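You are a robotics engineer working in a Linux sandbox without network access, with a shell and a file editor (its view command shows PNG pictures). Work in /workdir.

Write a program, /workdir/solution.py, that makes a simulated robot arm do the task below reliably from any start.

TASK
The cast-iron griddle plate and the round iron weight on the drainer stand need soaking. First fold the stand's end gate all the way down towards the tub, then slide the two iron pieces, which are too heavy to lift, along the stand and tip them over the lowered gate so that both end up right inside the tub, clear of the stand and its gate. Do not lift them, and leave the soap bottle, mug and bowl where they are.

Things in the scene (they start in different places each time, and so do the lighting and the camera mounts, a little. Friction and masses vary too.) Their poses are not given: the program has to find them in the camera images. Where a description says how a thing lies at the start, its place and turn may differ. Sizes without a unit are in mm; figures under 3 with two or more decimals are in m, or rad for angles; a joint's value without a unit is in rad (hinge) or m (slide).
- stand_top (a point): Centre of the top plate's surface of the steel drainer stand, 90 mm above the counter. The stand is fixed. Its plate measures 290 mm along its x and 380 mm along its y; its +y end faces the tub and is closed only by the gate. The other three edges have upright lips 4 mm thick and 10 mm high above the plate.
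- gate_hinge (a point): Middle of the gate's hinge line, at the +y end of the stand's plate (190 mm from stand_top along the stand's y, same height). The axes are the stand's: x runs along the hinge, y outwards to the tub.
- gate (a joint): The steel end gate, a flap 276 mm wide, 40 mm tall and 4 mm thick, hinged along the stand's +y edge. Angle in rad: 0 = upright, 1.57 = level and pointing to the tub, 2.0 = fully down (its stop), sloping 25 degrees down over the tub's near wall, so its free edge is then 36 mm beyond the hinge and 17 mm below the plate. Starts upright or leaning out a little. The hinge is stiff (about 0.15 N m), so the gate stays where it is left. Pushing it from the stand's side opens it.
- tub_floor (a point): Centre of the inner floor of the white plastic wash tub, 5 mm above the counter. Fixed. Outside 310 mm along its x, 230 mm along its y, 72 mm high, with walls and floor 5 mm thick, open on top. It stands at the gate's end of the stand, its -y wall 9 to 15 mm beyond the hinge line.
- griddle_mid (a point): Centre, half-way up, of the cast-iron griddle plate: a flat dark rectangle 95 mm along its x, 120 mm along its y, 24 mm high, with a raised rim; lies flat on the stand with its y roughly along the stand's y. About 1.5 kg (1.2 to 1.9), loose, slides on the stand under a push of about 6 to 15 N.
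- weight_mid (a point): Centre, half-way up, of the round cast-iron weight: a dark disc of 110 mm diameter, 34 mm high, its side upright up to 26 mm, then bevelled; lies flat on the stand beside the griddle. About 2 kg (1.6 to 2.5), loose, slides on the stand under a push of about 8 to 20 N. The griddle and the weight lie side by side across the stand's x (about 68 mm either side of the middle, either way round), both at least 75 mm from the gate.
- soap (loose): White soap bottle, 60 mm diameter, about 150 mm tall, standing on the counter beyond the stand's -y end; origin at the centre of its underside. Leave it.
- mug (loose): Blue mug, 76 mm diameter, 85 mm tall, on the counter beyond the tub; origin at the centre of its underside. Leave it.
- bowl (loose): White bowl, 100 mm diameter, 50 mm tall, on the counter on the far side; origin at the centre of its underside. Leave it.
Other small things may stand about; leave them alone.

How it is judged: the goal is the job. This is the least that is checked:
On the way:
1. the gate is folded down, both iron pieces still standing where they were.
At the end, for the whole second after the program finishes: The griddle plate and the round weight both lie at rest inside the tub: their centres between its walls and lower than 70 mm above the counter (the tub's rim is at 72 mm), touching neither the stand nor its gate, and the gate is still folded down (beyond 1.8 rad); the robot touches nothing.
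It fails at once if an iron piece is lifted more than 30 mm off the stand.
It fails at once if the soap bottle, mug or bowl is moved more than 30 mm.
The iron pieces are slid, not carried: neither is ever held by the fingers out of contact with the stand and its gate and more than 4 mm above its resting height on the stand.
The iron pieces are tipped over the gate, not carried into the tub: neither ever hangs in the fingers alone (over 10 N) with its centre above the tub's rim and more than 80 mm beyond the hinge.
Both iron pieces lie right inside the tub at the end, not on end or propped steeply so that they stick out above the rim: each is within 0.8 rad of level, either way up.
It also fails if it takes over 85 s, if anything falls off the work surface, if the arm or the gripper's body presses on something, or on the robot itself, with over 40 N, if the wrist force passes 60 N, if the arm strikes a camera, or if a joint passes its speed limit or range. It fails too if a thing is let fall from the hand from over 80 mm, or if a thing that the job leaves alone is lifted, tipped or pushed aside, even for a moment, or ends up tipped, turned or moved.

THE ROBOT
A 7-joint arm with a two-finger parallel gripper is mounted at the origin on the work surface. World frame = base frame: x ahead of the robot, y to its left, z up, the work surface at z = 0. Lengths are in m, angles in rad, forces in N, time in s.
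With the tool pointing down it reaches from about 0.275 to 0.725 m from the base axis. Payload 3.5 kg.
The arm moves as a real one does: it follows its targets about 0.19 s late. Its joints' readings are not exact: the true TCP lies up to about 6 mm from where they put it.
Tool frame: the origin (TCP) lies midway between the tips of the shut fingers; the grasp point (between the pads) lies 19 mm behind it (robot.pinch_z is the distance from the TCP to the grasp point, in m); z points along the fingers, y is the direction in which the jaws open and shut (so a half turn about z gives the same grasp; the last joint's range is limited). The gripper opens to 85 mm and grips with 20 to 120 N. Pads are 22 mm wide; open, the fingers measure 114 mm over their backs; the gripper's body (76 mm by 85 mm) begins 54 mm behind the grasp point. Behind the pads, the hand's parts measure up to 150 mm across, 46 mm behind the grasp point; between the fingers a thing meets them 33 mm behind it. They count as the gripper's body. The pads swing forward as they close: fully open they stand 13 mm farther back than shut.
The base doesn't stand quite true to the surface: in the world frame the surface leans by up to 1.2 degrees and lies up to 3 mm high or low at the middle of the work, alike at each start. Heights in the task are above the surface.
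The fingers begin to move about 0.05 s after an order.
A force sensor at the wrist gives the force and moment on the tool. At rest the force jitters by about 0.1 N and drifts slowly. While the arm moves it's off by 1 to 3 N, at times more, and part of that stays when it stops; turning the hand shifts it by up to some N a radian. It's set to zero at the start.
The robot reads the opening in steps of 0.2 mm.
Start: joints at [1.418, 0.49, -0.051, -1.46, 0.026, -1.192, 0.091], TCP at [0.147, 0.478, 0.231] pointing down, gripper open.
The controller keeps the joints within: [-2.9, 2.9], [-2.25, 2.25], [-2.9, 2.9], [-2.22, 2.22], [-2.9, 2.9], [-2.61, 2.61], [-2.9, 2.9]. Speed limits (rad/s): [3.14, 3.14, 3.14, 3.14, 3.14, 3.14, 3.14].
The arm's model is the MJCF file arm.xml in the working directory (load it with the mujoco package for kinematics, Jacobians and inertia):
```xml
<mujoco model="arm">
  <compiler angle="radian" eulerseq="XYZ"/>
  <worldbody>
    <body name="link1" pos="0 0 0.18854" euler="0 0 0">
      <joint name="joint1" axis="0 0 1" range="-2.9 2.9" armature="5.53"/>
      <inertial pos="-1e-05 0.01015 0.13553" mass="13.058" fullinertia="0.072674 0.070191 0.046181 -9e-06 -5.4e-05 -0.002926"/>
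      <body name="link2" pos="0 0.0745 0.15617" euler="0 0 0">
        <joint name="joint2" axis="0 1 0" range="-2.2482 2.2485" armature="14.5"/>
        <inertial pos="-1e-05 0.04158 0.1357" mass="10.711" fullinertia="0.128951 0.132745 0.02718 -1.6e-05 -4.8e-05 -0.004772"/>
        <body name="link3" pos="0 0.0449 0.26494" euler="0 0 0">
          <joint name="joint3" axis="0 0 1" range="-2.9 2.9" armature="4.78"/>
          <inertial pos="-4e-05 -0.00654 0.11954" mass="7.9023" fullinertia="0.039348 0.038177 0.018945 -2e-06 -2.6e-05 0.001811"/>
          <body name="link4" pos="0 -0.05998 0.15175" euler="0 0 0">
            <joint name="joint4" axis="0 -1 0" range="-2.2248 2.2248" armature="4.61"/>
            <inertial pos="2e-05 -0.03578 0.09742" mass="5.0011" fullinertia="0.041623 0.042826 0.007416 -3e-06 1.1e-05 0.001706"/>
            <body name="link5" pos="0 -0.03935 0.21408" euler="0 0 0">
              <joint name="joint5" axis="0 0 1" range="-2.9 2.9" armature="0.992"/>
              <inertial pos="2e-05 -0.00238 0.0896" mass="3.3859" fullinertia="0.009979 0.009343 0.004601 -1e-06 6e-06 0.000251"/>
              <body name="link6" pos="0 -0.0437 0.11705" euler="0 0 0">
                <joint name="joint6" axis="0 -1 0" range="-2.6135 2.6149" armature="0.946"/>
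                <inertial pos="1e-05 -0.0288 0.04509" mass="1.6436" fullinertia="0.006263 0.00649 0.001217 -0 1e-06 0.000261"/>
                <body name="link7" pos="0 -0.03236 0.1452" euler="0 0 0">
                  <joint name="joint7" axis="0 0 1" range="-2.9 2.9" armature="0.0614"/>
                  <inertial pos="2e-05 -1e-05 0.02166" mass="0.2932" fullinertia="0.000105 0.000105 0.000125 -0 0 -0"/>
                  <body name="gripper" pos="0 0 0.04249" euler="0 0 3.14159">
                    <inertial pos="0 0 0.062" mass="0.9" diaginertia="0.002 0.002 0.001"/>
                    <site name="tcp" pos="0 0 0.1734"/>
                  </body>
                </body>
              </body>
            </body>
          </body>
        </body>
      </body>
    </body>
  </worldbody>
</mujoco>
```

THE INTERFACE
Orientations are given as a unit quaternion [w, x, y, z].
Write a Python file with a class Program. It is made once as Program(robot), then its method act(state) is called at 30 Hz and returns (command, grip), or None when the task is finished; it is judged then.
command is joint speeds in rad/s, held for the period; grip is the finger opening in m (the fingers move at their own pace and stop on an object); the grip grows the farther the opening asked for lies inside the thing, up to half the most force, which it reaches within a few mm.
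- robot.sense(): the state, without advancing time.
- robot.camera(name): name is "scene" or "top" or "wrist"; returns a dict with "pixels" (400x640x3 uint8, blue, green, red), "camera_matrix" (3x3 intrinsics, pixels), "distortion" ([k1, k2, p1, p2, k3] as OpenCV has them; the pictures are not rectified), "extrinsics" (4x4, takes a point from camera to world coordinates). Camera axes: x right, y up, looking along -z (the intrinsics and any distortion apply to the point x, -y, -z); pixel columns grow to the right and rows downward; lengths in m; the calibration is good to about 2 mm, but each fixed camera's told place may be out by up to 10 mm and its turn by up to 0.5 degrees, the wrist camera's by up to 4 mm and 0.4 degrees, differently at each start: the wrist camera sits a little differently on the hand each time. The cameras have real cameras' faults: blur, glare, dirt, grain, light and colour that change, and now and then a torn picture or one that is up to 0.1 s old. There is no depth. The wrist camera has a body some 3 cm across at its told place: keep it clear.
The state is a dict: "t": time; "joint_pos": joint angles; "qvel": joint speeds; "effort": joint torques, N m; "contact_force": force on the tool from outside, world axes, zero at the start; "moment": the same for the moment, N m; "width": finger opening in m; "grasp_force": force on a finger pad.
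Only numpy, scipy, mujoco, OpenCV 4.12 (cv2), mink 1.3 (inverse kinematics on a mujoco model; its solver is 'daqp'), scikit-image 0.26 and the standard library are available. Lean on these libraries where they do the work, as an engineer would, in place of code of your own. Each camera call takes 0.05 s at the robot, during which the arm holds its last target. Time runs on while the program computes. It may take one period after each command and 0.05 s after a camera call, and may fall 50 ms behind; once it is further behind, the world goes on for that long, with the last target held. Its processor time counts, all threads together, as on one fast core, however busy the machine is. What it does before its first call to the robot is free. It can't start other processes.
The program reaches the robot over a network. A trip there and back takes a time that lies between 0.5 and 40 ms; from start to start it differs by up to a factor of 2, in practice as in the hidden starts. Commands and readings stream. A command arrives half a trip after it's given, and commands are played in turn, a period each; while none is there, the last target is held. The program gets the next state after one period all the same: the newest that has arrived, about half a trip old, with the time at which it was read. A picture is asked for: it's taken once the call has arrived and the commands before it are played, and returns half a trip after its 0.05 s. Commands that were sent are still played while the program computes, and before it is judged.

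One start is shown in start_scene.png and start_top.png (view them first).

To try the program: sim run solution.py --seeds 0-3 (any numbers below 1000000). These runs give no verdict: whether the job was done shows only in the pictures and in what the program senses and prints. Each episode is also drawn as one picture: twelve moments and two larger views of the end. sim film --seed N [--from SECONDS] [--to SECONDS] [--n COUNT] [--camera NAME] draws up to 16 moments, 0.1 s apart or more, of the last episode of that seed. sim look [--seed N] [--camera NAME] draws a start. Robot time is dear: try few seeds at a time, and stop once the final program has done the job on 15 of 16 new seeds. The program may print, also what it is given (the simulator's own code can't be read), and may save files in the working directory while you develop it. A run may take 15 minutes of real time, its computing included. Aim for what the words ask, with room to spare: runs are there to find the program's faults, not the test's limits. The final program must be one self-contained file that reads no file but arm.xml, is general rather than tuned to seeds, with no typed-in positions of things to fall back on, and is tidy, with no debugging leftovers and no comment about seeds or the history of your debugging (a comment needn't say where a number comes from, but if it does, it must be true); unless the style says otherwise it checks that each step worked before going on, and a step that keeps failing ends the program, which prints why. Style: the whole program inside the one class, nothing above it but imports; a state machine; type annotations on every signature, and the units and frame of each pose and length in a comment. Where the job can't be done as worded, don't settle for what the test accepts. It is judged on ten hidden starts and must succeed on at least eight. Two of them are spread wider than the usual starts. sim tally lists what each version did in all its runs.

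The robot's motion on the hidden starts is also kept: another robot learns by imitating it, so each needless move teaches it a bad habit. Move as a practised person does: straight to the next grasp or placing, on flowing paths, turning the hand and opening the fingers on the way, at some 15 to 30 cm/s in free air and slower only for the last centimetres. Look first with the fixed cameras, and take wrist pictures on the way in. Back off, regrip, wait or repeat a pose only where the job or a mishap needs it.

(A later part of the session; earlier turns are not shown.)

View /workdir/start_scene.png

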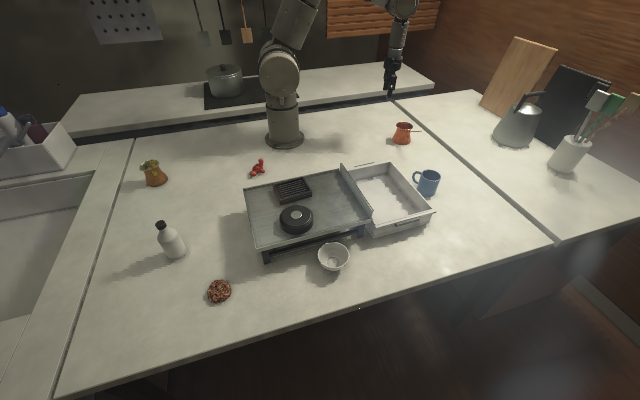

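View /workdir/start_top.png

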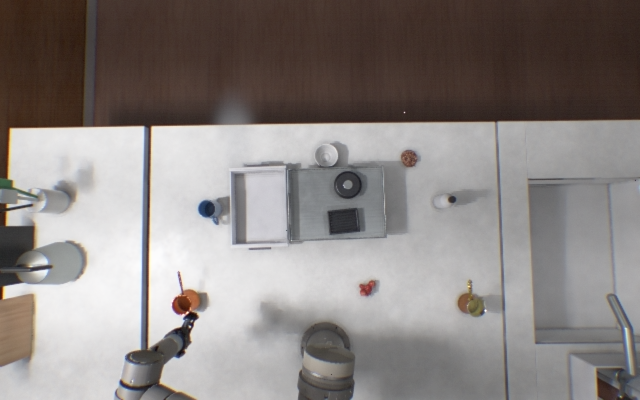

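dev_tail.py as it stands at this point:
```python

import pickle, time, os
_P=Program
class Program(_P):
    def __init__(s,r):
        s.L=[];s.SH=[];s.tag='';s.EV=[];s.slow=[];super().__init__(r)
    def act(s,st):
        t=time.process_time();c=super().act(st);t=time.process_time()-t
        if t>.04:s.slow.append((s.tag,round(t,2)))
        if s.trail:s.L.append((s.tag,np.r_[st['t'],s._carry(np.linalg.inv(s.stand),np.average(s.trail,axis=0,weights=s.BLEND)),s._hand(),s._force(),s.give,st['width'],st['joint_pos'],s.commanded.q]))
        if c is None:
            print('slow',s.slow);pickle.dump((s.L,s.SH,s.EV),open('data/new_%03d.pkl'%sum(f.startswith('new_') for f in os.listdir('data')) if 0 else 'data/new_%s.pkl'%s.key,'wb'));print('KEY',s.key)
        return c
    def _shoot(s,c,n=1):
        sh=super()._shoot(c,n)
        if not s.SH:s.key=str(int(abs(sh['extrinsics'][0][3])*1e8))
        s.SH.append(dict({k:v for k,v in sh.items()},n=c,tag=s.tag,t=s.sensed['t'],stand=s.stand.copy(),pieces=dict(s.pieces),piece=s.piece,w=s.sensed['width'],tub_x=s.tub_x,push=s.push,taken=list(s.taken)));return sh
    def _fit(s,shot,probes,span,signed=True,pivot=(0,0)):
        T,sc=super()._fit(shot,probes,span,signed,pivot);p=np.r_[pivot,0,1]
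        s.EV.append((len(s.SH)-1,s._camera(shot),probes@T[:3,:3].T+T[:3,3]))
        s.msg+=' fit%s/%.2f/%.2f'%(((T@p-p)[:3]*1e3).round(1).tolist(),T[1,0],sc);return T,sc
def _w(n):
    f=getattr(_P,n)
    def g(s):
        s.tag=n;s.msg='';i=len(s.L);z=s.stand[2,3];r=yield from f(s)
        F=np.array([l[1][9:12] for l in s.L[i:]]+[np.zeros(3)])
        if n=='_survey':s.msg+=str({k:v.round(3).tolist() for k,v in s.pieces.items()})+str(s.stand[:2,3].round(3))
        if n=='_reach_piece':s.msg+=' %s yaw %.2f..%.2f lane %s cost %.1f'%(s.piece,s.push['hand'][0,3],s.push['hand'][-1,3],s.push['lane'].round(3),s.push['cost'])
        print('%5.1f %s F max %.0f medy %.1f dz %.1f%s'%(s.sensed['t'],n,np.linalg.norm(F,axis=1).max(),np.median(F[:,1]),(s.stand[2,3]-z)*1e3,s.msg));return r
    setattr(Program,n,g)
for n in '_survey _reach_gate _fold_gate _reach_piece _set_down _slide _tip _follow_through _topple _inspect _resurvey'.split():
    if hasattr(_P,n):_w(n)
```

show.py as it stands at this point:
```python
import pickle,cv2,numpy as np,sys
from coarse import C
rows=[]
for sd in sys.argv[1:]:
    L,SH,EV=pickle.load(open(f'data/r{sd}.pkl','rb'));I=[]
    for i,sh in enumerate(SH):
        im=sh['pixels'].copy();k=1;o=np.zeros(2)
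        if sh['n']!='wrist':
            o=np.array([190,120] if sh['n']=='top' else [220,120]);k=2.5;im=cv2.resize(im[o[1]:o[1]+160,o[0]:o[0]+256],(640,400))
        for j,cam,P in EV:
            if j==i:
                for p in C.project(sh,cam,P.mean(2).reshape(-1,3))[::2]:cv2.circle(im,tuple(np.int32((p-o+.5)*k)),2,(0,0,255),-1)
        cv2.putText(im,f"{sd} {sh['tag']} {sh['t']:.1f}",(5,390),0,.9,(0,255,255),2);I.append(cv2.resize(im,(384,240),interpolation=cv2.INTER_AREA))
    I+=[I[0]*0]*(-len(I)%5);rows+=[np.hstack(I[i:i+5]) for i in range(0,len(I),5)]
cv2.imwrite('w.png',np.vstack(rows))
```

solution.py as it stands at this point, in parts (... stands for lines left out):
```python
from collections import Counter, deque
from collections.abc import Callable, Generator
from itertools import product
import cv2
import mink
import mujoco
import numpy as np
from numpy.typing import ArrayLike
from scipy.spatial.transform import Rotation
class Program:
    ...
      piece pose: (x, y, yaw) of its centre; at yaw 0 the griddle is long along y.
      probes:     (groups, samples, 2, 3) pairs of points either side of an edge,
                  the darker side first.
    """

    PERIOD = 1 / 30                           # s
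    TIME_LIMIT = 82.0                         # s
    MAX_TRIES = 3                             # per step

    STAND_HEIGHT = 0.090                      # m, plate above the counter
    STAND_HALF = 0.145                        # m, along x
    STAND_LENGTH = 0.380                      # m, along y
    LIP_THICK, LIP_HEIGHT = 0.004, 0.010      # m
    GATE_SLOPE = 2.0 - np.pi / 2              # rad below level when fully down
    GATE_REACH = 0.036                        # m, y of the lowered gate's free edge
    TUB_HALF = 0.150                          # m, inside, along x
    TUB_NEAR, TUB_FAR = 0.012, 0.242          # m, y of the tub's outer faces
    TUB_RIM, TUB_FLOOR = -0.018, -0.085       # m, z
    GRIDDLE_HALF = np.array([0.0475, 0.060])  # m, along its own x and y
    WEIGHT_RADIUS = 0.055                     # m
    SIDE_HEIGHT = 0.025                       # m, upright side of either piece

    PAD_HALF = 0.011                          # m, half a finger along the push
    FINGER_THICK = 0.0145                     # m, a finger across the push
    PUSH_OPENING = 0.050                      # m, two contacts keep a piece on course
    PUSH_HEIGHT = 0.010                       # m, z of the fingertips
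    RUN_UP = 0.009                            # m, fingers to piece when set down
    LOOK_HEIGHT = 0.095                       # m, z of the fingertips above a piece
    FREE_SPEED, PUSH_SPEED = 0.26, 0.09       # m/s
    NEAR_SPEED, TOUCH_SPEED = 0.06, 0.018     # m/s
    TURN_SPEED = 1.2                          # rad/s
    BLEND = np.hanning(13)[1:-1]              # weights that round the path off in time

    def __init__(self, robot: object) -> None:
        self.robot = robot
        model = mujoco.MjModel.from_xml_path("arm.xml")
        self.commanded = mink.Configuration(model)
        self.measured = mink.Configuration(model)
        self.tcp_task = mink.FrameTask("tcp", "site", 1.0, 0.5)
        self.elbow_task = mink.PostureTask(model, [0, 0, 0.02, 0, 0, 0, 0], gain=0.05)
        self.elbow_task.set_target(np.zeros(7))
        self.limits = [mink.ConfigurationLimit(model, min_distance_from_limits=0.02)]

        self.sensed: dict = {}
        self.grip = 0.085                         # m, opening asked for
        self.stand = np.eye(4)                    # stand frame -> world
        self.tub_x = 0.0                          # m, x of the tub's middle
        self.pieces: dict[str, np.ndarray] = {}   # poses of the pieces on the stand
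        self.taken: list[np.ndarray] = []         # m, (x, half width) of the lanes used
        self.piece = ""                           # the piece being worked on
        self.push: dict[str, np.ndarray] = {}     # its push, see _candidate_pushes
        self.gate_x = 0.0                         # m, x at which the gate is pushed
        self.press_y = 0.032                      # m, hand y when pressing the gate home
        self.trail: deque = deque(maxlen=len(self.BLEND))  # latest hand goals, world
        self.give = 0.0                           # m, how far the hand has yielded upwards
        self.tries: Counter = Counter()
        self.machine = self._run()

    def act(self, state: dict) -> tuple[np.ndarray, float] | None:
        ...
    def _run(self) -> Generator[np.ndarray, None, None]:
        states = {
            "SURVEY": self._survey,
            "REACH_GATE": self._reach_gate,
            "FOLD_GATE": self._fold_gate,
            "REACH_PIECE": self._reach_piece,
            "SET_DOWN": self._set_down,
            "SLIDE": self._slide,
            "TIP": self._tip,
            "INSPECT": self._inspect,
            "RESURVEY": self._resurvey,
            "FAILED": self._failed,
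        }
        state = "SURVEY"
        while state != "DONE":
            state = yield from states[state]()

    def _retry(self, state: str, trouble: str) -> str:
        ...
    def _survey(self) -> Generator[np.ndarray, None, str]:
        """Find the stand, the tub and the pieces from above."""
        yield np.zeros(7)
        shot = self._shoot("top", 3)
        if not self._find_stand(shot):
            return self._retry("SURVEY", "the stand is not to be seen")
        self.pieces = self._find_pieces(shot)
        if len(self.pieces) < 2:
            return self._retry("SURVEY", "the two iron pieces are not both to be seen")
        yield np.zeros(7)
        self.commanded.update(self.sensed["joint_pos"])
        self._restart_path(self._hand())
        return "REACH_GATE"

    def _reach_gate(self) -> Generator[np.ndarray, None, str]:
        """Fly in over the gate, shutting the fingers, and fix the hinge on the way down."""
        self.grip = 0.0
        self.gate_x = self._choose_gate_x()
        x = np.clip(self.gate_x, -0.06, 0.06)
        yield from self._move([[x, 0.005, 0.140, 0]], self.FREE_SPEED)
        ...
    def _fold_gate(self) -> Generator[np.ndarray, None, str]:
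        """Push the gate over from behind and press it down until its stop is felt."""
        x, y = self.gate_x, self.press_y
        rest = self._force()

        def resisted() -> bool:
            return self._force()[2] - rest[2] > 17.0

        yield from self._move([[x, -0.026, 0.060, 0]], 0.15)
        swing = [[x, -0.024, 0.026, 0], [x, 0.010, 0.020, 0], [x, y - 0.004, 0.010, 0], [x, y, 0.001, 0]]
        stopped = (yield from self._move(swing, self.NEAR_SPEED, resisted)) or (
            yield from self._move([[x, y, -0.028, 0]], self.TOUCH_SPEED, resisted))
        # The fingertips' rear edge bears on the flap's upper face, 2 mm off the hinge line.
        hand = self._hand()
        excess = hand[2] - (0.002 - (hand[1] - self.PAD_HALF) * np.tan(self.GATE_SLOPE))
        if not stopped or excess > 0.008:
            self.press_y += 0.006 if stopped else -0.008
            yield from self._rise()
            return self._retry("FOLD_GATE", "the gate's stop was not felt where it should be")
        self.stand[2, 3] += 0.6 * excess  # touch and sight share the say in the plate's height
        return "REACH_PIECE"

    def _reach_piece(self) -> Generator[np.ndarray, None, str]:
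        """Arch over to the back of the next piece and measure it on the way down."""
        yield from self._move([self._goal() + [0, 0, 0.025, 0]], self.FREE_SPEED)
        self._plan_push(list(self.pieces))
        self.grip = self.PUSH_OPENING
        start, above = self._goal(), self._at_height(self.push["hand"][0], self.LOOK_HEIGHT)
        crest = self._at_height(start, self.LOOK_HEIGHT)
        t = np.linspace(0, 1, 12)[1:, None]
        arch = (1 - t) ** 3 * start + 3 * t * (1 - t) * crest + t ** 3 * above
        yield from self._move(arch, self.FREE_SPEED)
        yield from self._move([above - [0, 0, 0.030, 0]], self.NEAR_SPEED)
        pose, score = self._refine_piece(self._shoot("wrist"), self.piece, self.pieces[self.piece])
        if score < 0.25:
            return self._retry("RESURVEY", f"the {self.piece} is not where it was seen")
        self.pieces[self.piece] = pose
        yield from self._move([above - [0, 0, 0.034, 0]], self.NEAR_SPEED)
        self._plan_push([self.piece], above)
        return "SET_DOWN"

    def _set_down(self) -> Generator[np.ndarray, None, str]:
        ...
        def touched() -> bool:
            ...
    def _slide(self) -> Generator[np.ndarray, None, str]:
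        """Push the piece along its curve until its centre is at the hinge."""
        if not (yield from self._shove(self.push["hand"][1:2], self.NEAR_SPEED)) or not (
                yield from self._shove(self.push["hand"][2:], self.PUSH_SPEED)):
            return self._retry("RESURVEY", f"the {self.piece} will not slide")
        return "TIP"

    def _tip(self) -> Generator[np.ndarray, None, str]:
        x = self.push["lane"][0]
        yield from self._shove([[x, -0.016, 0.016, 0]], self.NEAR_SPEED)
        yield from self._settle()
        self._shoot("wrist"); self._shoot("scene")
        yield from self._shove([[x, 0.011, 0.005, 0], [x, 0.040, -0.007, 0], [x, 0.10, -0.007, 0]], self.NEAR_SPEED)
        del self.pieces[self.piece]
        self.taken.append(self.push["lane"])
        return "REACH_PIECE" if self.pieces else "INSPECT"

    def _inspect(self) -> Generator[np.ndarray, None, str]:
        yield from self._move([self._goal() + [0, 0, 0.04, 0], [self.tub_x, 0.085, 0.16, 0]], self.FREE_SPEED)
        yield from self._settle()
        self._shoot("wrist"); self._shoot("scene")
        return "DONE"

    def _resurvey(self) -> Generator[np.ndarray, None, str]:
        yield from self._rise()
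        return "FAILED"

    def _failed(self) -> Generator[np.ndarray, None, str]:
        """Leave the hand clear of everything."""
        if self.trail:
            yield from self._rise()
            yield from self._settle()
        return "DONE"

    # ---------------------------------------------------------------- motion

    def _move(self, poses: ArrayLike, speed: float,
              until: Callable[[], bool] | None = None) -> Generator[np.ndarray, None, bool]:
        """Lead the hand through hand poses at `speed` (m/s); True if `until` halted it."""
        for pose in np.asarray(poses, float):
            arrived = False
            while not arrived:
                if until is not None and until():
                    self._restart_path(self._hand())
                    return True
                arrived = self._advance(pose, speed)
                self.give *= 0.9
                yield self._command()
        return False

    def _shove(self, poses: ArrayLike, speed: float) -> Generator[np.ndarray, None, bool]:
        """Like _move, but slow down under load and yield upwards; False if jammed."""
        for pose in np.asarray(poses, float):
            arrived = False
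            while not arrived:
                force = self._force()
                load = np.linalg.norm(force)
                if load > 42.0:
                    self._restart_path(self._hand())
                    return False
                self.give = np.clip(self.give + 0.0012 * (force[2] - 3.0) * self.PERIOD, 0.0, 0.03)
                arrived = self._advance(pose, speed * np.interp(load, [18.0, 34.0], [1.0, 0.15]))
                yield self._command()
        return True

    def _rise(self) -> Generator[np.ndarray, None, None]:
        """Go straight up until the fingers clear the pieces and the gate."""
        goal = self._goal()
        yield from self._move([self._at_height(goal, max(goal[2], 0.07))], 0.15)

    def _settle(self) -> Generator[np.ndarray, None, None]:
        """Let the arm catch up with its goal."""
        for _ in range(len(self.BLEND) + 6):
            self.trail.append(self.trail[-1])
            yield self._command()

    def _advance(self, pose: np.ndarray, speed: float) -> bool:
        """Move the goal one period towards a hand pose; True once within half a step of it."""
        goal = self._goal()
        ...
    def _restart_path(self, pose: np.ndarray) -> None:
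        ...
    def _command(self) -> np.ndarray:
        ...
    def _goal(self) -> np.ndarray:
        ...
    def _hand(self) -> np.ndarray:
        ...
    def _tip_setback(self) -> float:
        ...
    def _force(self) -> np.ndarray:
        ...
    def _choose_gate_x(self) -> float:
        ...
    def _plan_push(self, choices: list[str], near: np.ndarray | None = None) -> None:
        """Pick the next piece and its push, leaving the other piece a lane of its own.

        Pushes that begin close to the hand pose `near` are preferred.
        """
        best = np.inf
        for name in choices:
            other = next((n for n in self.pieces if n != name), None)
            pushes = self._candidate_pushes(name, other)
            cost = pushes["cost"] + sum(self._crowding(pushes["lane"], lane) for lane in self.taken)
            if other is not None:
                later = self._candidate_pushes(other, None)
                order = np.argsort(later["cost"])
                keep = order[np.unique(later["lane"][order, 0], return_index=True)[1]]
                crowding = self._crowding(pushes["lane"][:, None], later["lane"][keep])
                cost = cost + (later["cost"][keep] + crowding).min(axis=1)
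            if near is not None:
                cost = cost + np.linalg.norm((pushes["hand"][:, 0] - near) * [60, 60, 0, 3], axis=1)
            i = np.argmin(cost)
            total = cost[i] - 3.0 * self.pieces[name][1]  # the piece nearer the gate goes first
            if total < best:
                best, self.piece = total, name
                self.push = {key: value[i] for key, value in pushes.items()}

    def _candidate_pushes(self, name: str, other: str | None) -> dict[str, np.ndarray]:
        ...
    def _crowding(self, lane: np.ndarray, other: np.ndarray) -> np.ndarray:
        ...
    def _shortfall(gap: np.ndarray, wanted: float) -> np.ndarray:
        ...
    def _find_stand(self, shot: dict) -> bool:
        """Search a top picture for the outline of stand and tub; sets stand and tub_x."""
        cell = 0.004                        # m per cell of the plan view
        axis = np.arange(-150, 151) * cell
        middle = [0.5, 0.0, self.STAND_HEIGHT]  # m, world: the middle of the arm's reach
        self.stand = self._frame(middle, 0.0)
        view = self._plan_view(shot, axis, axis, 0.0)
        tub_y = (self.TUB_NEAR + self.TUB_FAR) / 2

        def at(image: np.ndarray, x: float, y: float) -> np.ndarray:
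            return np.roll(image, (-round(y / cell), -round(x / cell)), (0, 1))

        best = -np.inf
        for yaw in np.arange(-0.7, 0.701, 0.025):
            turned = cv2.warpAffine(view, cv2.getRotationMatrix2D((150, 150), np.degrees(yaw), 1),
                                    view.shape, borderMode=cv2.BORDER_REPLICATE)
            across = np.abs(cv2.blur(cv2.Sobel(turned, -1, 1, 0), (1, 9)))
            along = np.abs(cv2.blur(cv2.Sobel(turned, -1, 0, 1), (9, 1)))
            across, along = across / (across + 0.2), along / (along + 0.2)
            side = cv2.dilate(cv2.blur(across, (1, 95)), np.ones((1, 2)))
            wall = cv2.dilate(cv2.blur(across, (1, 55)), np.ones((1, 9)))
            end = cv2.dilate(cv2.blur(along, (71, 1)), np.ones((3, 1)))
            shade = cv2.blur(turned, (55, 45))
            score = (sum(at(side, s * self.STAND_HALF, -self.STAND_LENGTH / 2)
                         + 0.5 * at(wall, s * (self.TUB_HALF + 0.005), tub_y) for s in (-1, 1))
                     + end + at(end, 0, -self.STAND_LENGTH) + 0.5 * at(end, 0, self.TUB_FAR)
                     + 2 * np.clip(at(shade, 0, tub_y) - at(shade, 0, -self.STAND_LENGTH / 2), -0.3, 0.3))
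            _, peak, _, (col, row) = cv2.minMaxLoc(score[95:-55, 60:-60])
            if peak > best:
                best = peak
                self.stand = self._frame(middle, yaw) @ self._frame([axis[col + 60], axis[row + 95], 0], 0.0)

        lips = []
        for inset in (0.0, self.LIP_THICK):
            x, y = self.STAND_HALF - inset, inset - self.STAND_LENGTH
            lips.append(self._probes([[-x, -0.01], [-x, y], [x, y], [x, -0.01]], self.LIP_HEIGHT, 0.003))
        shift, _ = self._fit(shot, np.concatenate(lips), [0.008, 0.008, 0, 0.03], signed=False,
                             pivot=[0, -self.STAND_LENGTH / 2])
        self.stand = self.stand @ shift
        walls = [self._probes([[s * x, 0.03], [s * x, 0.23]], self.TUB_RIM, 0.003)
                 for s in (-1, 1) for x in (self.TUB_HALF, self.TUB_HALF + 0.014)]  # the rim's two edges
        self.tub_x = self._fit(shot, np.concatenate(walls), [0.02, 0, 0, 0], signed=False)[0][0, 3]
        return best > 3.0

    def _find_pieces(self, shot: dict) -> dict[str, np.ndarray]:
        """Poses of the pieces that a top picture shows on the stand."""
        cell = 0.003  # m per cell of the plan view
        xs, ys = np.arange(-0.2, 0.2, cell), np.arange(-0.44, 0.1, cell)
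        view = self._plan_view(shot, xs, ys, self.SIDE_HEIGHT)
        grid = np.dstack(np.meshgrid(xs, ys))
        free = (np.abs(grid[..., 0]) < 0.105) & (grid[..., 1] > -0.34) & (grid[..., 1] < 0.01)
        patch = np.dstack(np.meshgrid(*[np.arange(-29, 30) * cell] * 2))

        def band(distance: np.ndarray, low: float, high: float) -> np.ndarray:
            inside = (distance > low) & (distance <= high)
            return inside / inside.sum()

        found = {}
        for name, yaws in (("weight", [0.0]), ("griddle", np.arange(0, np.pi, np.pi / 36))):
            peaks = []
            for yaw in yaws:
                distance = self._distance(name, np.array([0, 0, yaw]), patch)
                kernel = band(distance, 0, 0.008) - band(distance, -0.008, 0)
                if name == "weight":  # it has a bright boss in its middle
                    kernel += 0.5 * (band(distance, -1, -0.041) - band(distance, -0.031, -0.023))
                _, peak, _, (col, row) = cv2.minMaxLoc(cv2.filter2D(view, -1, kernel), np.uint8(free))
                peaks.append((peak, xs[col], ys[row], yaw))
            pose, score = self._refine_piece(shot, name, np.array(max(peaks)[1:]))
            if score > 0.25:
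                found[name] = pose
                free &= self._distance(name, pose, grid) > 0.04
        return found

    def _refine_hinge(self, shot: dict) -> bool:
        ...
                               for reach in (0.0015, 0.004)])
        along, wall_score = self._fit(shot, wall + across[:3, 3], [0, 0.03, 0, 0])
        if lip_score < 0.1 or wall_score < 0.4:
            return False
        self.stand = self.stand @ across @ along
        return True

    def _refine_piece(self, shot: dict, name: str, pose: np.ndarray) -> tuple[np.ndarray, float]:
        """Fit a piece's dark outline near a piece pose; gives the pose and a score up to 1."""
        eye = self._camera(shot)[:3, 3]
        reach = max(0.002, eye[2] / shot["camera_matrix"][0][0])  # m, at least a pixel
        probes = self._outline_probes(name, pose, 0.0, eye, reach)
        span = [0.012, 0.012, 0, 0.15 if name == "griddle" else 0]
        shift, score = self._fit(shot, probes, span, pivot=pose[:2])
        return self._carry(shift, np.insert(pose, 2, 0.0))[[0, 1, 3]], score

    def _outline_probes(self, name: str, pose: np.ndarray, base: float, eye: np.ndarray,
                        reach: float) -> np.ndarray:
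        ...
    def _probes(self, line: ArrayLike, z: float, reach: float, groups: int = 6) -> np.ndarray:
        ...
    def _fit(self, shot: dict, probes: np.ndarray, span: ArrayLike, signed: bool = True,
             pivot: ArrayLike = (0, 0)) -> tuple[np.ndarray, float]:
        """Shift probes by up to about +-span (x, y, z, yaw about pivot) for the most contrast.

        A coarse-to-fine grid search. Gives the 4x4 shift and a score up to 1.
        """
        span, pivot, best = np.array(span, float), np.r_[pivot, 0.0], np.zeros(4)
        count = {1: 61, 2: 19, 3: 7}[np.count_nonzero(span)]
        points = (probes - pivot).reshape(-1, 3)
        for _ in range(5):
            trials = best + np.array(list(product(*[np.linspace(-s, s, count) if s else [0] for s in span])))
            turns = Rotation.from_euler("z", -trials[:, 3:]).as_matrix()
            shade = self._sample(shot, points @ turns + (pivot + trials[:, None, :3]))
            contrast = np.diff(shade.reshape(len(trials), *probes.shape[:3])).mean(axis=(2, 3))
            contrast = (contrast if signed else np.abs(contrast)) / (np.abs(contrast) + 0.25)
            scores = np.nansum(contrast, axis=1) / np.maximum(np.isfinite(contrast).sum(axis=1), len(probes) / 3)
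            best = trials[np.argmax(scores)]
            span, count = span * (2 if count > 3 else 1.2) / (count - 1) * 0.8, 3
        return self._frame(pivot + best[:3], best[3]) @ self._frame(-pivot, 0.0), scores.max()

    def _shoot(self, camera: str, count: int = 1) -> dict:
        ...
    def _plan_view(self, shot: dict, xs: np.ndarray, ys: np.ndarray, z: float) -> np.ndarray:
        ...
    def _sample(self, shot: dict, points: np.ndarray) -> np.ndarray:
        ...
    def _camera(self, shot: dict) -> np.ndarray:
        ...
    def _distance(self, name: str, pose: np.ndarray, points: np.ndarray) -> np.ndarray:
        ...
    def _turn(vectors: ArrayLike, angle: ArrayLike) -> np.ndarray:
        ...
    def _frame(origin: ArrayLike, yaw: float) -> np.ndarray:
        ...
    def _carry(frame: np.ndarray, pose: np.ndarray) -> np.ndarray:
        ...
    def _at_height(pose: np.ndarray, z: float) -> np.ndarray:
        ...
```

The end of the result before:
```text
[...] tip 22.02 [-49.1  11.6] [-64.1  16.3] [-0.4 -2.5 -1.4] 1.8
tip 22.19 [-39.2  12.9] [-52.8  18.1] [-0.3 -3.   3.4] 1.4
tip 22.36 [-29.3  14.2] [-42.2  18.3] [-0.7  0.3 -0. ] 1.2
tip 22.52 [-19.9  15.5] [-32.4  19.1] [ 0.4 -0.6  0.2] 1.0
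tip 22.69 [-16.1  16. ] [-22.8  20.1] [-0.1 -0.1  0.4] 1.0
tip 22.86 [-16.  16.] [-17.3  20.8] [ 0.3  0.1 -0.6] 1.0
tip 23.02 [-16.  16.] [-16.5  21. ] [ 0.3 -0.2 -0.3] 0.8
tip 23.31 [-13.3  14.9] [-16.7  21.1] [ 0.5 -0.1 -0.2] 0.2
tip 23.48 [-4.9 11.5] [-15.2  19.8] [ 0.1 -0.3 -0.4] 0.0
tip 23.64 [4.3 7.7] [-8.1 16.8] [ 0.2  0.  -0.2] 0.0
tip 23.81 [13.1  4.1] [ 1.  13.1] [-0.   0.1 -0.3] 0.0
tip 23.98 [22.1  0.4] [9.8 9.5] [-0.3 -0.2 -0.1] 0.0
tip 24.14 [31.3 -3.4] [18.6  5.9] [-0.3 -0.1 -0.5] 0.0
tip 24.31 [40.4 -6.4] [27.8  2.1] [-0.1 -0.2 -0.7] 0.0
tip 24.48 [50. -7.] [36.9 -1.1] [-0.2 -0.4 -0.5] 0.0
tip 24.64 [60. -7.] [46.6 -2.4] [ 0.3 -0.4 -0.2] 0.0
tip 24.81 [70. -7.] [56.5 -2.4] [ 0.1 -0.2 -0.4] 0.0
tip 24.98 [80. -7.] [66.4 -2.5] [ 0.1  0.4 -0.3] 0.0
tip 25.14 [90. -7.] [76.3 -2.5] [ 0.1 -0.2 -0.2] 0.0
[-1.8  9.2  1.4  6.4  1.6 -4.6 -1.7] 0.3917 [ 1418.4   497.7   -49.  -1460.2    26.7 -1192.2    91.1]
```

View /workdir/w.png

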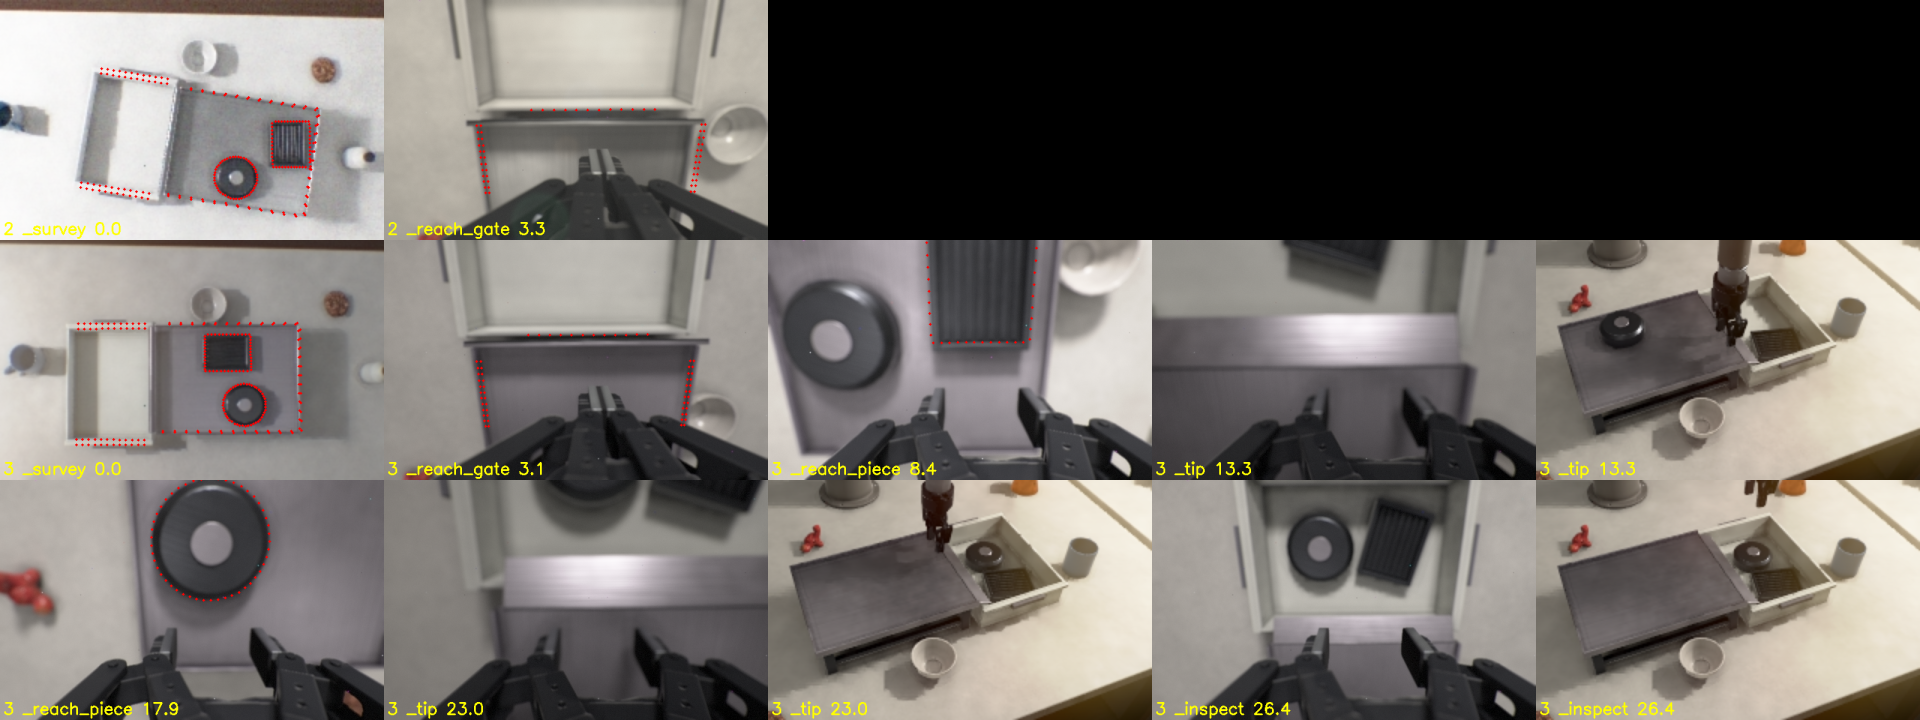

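```bash
cd /workdir; cat > ed.py <<'E'
s=open('solution.py').read()
def rep(a,b):
    global s
    assert s.count(a)==1,(s.count(a),a);s=s.replace(a,b)
def between(a,b,new):
    global s
    i=s.index(a);j=s.index(b,i);s=s[:i]+new+s[j:]
def save():open('solution.py','w').write(s)
E
cat > p1.py <<'E'
from ed import *
rep('''# per step
''','''# per step
    START_JOINTS = np.array([1.418, 0.49, -0.051, -1.46, 0.026, -1.192, 0.091])  # rad
''')
rep('0.06, 0.018     #','0.06, 0.013     #')
rep('self.press_y = 0.032','self.press_y = 0.034')
rep('''    GATE_REACH = 0.036                        # m, y of the lowered gate's free edge
''','''    GATE_REACH = 0.036                        # m, y of its free edge then, about rim high
''')
rep('''        self.tub_x = 0.0  ''','''        self.stand_from_top = np.eye(4)           # the same, as the top camera has it
        self.tub_x = 0.0  ''')
rep('''        self.taken: list[np.ndarray] = []         # m, (x, half width) of the lanes used
''','''        self.lanes: dict[str, np.ndarray] = {}    # m, (x, half width) of the pieces tipped
''')
rep('for lane in self.taken)','for lane in self.lanes.values())')
rep('''        self.tries: Counter''','''        self.drag: list[float] = []               # N, resistance along y during the last shove
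        self.swept: set[str] = set()              # pieces over which the fingers met nothing
        self.tries: Counter''')
rep('''            "INSPECT"''' if 0 else '''            "TIP": self._tip,
''','''            "TIP": self._tip,
            "TOPPLE": self._topple,
''')
rep('''        self.commanded.update(self.sensed["joint_pos"])
''','''        self.stand_from_top = self.stand.copy()
        # Speeds add to the controller's target, below which the arm sags a little at first.
        joints = self.sensed["joint_pos"]
        self.commanded.update(self.START_JOINTS if np.allclose(joints, self.START_JOINTS, atol=0.02) else joints)
''')
rep('rest[2] > 17.0','rest[2] > 14.0')
rep('[x, y - 0.004, 0.010, 0], [x, y, 0.001, 0]]','[x, y - 0.004, 0.009, 0], [x, y, -0.001, 0]]')
rep('-0.028, 0]]','-0.024, 0]]')
rep("        self.stand[2, 3] += 0.6 * excess  # touch and sight share the say in the plate's height","        self.stand[2, 3] += excess  # the touch also tells the plate's height")
between('    def _tip(','    def _failed(','''    def _tip(self) -> Generator[np.ndarray, None, str]:
        """Push the piece's centre past the gate's edge; on lifting off, see that it has gone."""
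        felt = np.mean(self.drag[-15:]) > 1.2
        del self.pieces[self.piece]
        self.lanes[self.piece] = self.push["lane"]
        x = self.push["lane"][0]
        if not (yield from self._shove([[x, -0.016, 0.015, 0]], self.NEAR_SPEED)):
            return self._retry("TOPPLE", f"the {self.piece} jams at the gate")
        yield from self._move([[x, -0.016, 0.045, 0]], self.PUSH_SPEED)
        at_gate, seen = self._iron_in_lane(self._shoot("wrist"), x)
        if at_gate:  # it may still be falling
            yield from self._settle()
            at_gate, seen = self._iron_in_lane(self._shoot("wrist"), x)
        if at_gate:
            return "TOPPLE"
        if not (felt or seen):
            return self._retry("RESURVEY", f"the {self.piece} got away from the fingers")
        return "REACH_PIECE" if self.pieces else "INSPECT"

    def _topple(self) -> Generator[np.ndarray, None, str]:
        """Stroke down the gate and on above the rim, so that a propped piece falls flat."""
        x = self.lanes[self.piece][0]
        if np.linalg.norm(self._goal()[:2] - [x, -0.016]) > 0.06:
            yield from self._move([[x, -0.020, 0.07, 0]], self.FREE_SPEED)
        y = min(self._goal()[1], -0.020)
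        yield from self._shove([[x, y, 0.007, 0]], self.NEAR_SPEED)
        stroke = [[x, 0.012, 0.005, 0], [x, 0.046, -0.010, 0], [x, 0.120, -0.010, 0]]
        if not (yield from self._shove(stroke, 0.045)):
            yield from self._move([self._goal() + [0, -0.015, 0.015, 0]], self.NEAR_SPEED)
            return self._retry("INSPECT", f"the {self.piece} jams at the gate")
        if np.ptp(self.drag) < 2.5:
            self.swept.add(self.piece)
        return "REACH_PIECE" if self.pieces else "INSPECT"

    def _inspect(self) -> Generator[np.ndarray, None, str]:
        """Withdraw above the tub and see that the tipped pieces lie flat in it."""
        yield from self._rise()
        yield from self._move([[self.tub_x, 0.055, 0.17, 0]], self.FREE_SPEED)
        yield from self._settle()
        shot = self._shoot("wrist")
        for name, (pose, score) in self._locate(shot, list(self.lanes), in_tub=True).items():
            if score < 0.2 and not self.tries[f"the {name} is not seen in the tub"]:
                self.piece = name
                return self._retry("RESURVEY", f"the {name} is not seen in the tub")
            if not self._lies_flat(shot, name, pose) and name not in self.swept:
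                self.piece, self.lanes[name][0] = name, np.clip(pose[0], -0.09, 0.09)
                return self._retry("TOPPLE", f"the {name} does not lie flat in the tub")
        if self.pieces:
            return "REACH_PIECE"
        print("The gate is down and both iron pieces lie in the tub.")
        return "DONE"

    def _resurvey(self) -> Generator[np.ndarray, None, str]:
        """After a mishap, take the arm out of the top camera's way and see what is on the stand."""
        yield from self._rise()
        yield from self._move([[-0.05, 0.22, 0.14, 0]], self.FREE_SPEED)
        yield from self._settle()
        shot = self._shoot("top", 3)
        shot["extrinsics"] = self.stand @ np.linalg.inv(self.stand_from_top) @ shot["extrinsics"]
        found = self._find_pieces(shot, [*self.pieces, self.piece])
        for name in self.pieces.keys() - found.keys():
            self.lanes[name] = np.array([self.pieces[name][0], self.WEIGHT_RADIUS])
        self.pieces = found
        self.lanes = {name: lane for name, lane in self.lanes.items() if name not in found}
        return "REACH_PIECE" if self.pieces else "INSPECT"

''')
rep('self.pieces = self._find_pieces(shot)','self.pieces = self._find_pieces(shot, ["weight", "griddle"])')
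rep('''        yield from self._move([self._goal() + [0, 0, 0.025, 0]], self.FREE_SPEED)
''','''        yield from self._rise(0.02)
''')
between('    def _rise(','    def _settle(','''    def _rise(self, z: float = 0.06) -> Generator[np.ndarray, None, None]:
        """Go straight up to at least z (m); by default clear of the pieces and the gate."""
        goal = self._goal()
        yield from self._move([self._at_height(goal, max(goal[2] + 0.005, z))], 0.18)

''')
rep('''False if jammed."""
''','''False if jammed."""
        self.drag = []
''')
rep('''                if load > 42.0:''','''                self.drag.append(-force[1])
                if load > 42.0:''')
between('    def _find_pieces(','    def _refine_piece(','''    def _find_pieces(self, shot: dict, names: list[str]) -> dict[str, np.ndarray]:
        """Poses of those of the named pieces that a top picture shows on the stand."""
        return {name: pose for name, (pose, score) in self._locate(shot, names).items() if score > 0.3}

    def _locate(self, shot: dict, names: list[str], in_tub: bool = False) -> dict[str, tuple[np.ndarray, float]]:
        """The likeliest pose, and its score, of each named piece on the stand or the tub's floor."""
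        base, middle, near, far = (self.TUB_FLOOR, self.tub_x, 0.05, 0.2) if in_tub else (0.0, 0.0, -0.34, 0.01)
        cell = 0.003  # m per cell of the plan view
        xs, ys = np.arange(-0.2, 0.2, cell), np.arange(near - 0.09, far + 0.09, cell)
        view = self._plan_view(shot, xs, ys, base + self.SIDE_HEIGHT)
        grid = np.dstack(np.meshgrid(xs, ys))
        free = (np.abs(grid[..., 0] - middle) < 0.11) & (grid[..., 1] > near) & (grid[..., 1] < far)
        patch = np.dstack(np.meshgrid(*[np.arange(-29, 30) * cell] * 2))

        def band(distance: np.ndarray, low: float, high: float) -> np.ndarray:
            inside = (distance > low) & (distance <= high)
            return inside / inside.sum()

        found = {}
        for name in sorted(set(names), reverse=True):  # the weight first: it is the more distinctive
            peaks = []
            for yaw in np.arange(0, np.pi, np.pi / 36) if name == "griddle" else [0.0]:
                distance = self._distance(name, np.array([0, 0, yaw]), patch)
                kernel = band(distance, 0, 0.008) - band(distance, -0.008, 0)
                if name == "weight":  # it has a bright boss in its middle
                    kernel += 0.5 * (band(distance, -1, -0.041) - band(distance, -0.031, -0.023))
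                _, peak, _, (col, row) = cv2.minMaxLoc(cv2.filter2D(view, -1, kernel), np.uint8(free))
                peaks.append((peak, xs[col], ys[row], yaw))
            found[name] = pose, score = self._refine_piece(shot, name, np.array(max(peaks)[1:]), base)
            if score > 0.3:
                free &= self._distance(name, pose, grid) > 0.03
        return found

    def _lies_flat(self, shot: dict, name: str, pose: np.ndarray) -> bool:
        """Whether a piece shows, most of the way round, the outline it has flat on the tub's floor."""
        probes = self._outline_probes(name, pose, self.TUB_FLOOR, self._camera(shot)[:3, 3], 0.003)
        contrast = np.diff(self._sample(shot, probes.reshape(-1, 2, 3)))
        return np.sum(contrast > 0.12) > 0.62 * np.isfinite(contrast).sum()

    def _iron_in_lane(self, shot: dict, x: float) -> tuple[bool, bool]:
        """Whether dark iron shows about x (m): right at the gate's edge; anywhere beyond it."""
        xs = self.tub_x + np.arange(-0.13, 0.13, 0.002)
        view = self._plan_view(shot, xs, self.GATE_REACH + np.arange(0.006, 0.05, 0.002), self.TUB_RIM)
        dark = (view < np.percentile(view, 95) - 0.65)[:, np.abs(xs - x) < 0.04].mean(axis=1) > 0.5
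        return dark[:3].all(), dark[3:].any()

    def _refine_hinge(self, shot: dict) -> bool:
        """Correct the stand frame's x and y from a wrist picture taken above the gate."""
        lips = [self._probes([[s * x, -0.005], [s * x, -0.11]], z, 0.0015) for s in (-1, 1)
                for x, z in ((self.STAND_HALF, self.LIP_HEIGHT),
                             (self.STAND_HALF - self.LIP_THICK, self.LIP_HEIGHT),
                             (self.STAND_HALF - self.LIP_THICK, 0.0))]
        across, lip_score = self._fit(shot, np.concatenate(lips), [0.028, 0, 0], signed=False)
        # The tub's white near wall stands out against the dark gap under the hinge.
        wall = [self._probes([[0.09, self.TUB_NEAR], [-0.09, self.TUB_NEAR]], self.TUB_RIM, reach)
                for reach in (0.0015, 0.004)]
        along, wall_score = self._fit(shot, np.concatenate(wall) + across[:3, 3], [0, 0.03, 0])
        if lip_score < 0.08 or wall_score < 0.35:
            return False
        self.stand = self.stand @ across @ along
        return True

''')
between('    def _refine_piece(','        return self._carry(shift','''    def _refine_piece(self, shot: dict, name: str, pose: np.ndarray, base: float = 0.0) -> tuple[np.ndarray, float]:
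        """Fit the dark outline of a piece lying at z = base near a pose; gives pose and score."""
        eye = self._camera(shot)[:3, 3]
        reach = max(0.002, eye[2] / shot["camera_matrix"][0][0])  # m, at least a pixel
        probes = self._outline_probes(name, pose, base, eye, reach)
        # Flattening whatever is darker than the piece's face hides its grooves and the inside of its rim.
        face = self._outline_probes(name, pose, base, eye, 0.02)[:, :, 0]
        iron = np.nanpercentile(np.append(self._sample(shot, face), 0), 75)
        shift, score = self._fit({**shot, "shade": np.maximum(shot["shade"], np.float32(iron))}, probes,
                                 [0.012, 0.012, 0.15 if name == "griddle" else 0], pivot=pose[:2])
''')
rep('[0.008, 0.008, 0, 0.03]','[0.008, 0.008, 0.03]');rep('[0.02, 0, 0, 0], signed','[0.025, 0, 0], signed')
rep('(x, y, z, yaw about pivot)','(x, y, yaw about pivot)');rep('np.zeros(4)','np.zeros(3)')
rep('-trials[:, 3:]','-trials[:, 2:]');rep('trials[:, None, :3]))','trials[:, None] * [1, 1, 0]))')
rep('self._frame(pivot + best[:3], best[3])','self._frame(pivot + best * [1, 1, 0], best[2])')
rep('span * (2 if count > 3 else 1.2) / (count - 1) * 0.8, 3','1.5 * span / count, 3')
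save()
E
python p1.py; sed -i 's/taken=list(s.taken)/lanes=dict(s.lanes)/' dev_tail.py
cat >> dev_tail.py <<'E'
def _v(n):
    f=getattr(_P,n)
    def g(s,*a):
        r=f(s,*a);s.msg+=' %s=%s'%(n,np.array(r).astype(int));return r
    setattr(Program,n,g)
_v('_lies_flat');_v('_iron_in_lane')
E
cat > replay.py <<'E'
import pickle,sys,numpy as np,time
from solution import Program
np.set_printoptions(suppress=True,precision=1)
p=Program(None)
for sd in sys.argv[1:]:
    L,SH,EV=pickle.load(open(f'data/r{sd}.pkl','rb'));o=[]
    for sh in SH:
        p.stand=sh['stand'].copy();p.tub_x=sh['tub_x'];t=sh['tag']
        if sh['n']=='scene':continue
        if t=='_survey':o.append('top %s %s'%(p._find_stand(sh),[round(float(v[1]),2) for v in p._locate(sh,['weight','griddle']).values()]))
        if t=='_reach_gate':o.append('hinge %s %s'%(p._refine_hinge(sh),(np.linalg.inv(sh['stand'])@p.stand)[:2,3]*1e3))
        if t=='_reach_piece':q=sh['pieces'][sh['piece']];r,sc=p._refine_piece(sh,sh['piece'],q);o.append('%s %s %.2f'%(sh['piece'][0],(r-q)*[1e3,1e3,57],sc))
        if t=='_tip':o.append('lane %d%d'%p._iron_in_lane(sh,sh['push']['lane'][0]))
        if t=='_inspect':o+=['%s %s %.2f flat %s'%(n[0],q[:2]*1e3,sc,p._lies_flat(sh,n,q)) for n,(q,sc) in p._locate(sh,['weight','griddle'],True).items()]
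    print(sd,' | '.join(o))
E
python replay.py 2 3
```

```text
2 top True [0.51, 0.44] | hinge True [-2.1 -7.4]
3 top True [0.44, 0.53] | hinge True [-2.9 12.6] | g [ 4.6 -0.3  0.5] 0.49 | lane 01 | w [ 5.8 -5.8  0. ] 0.41 | lane 01 | w [-69.5 137.8] 0.43 flat True | g [ 53.6 146. ] 0.49 flat True
```

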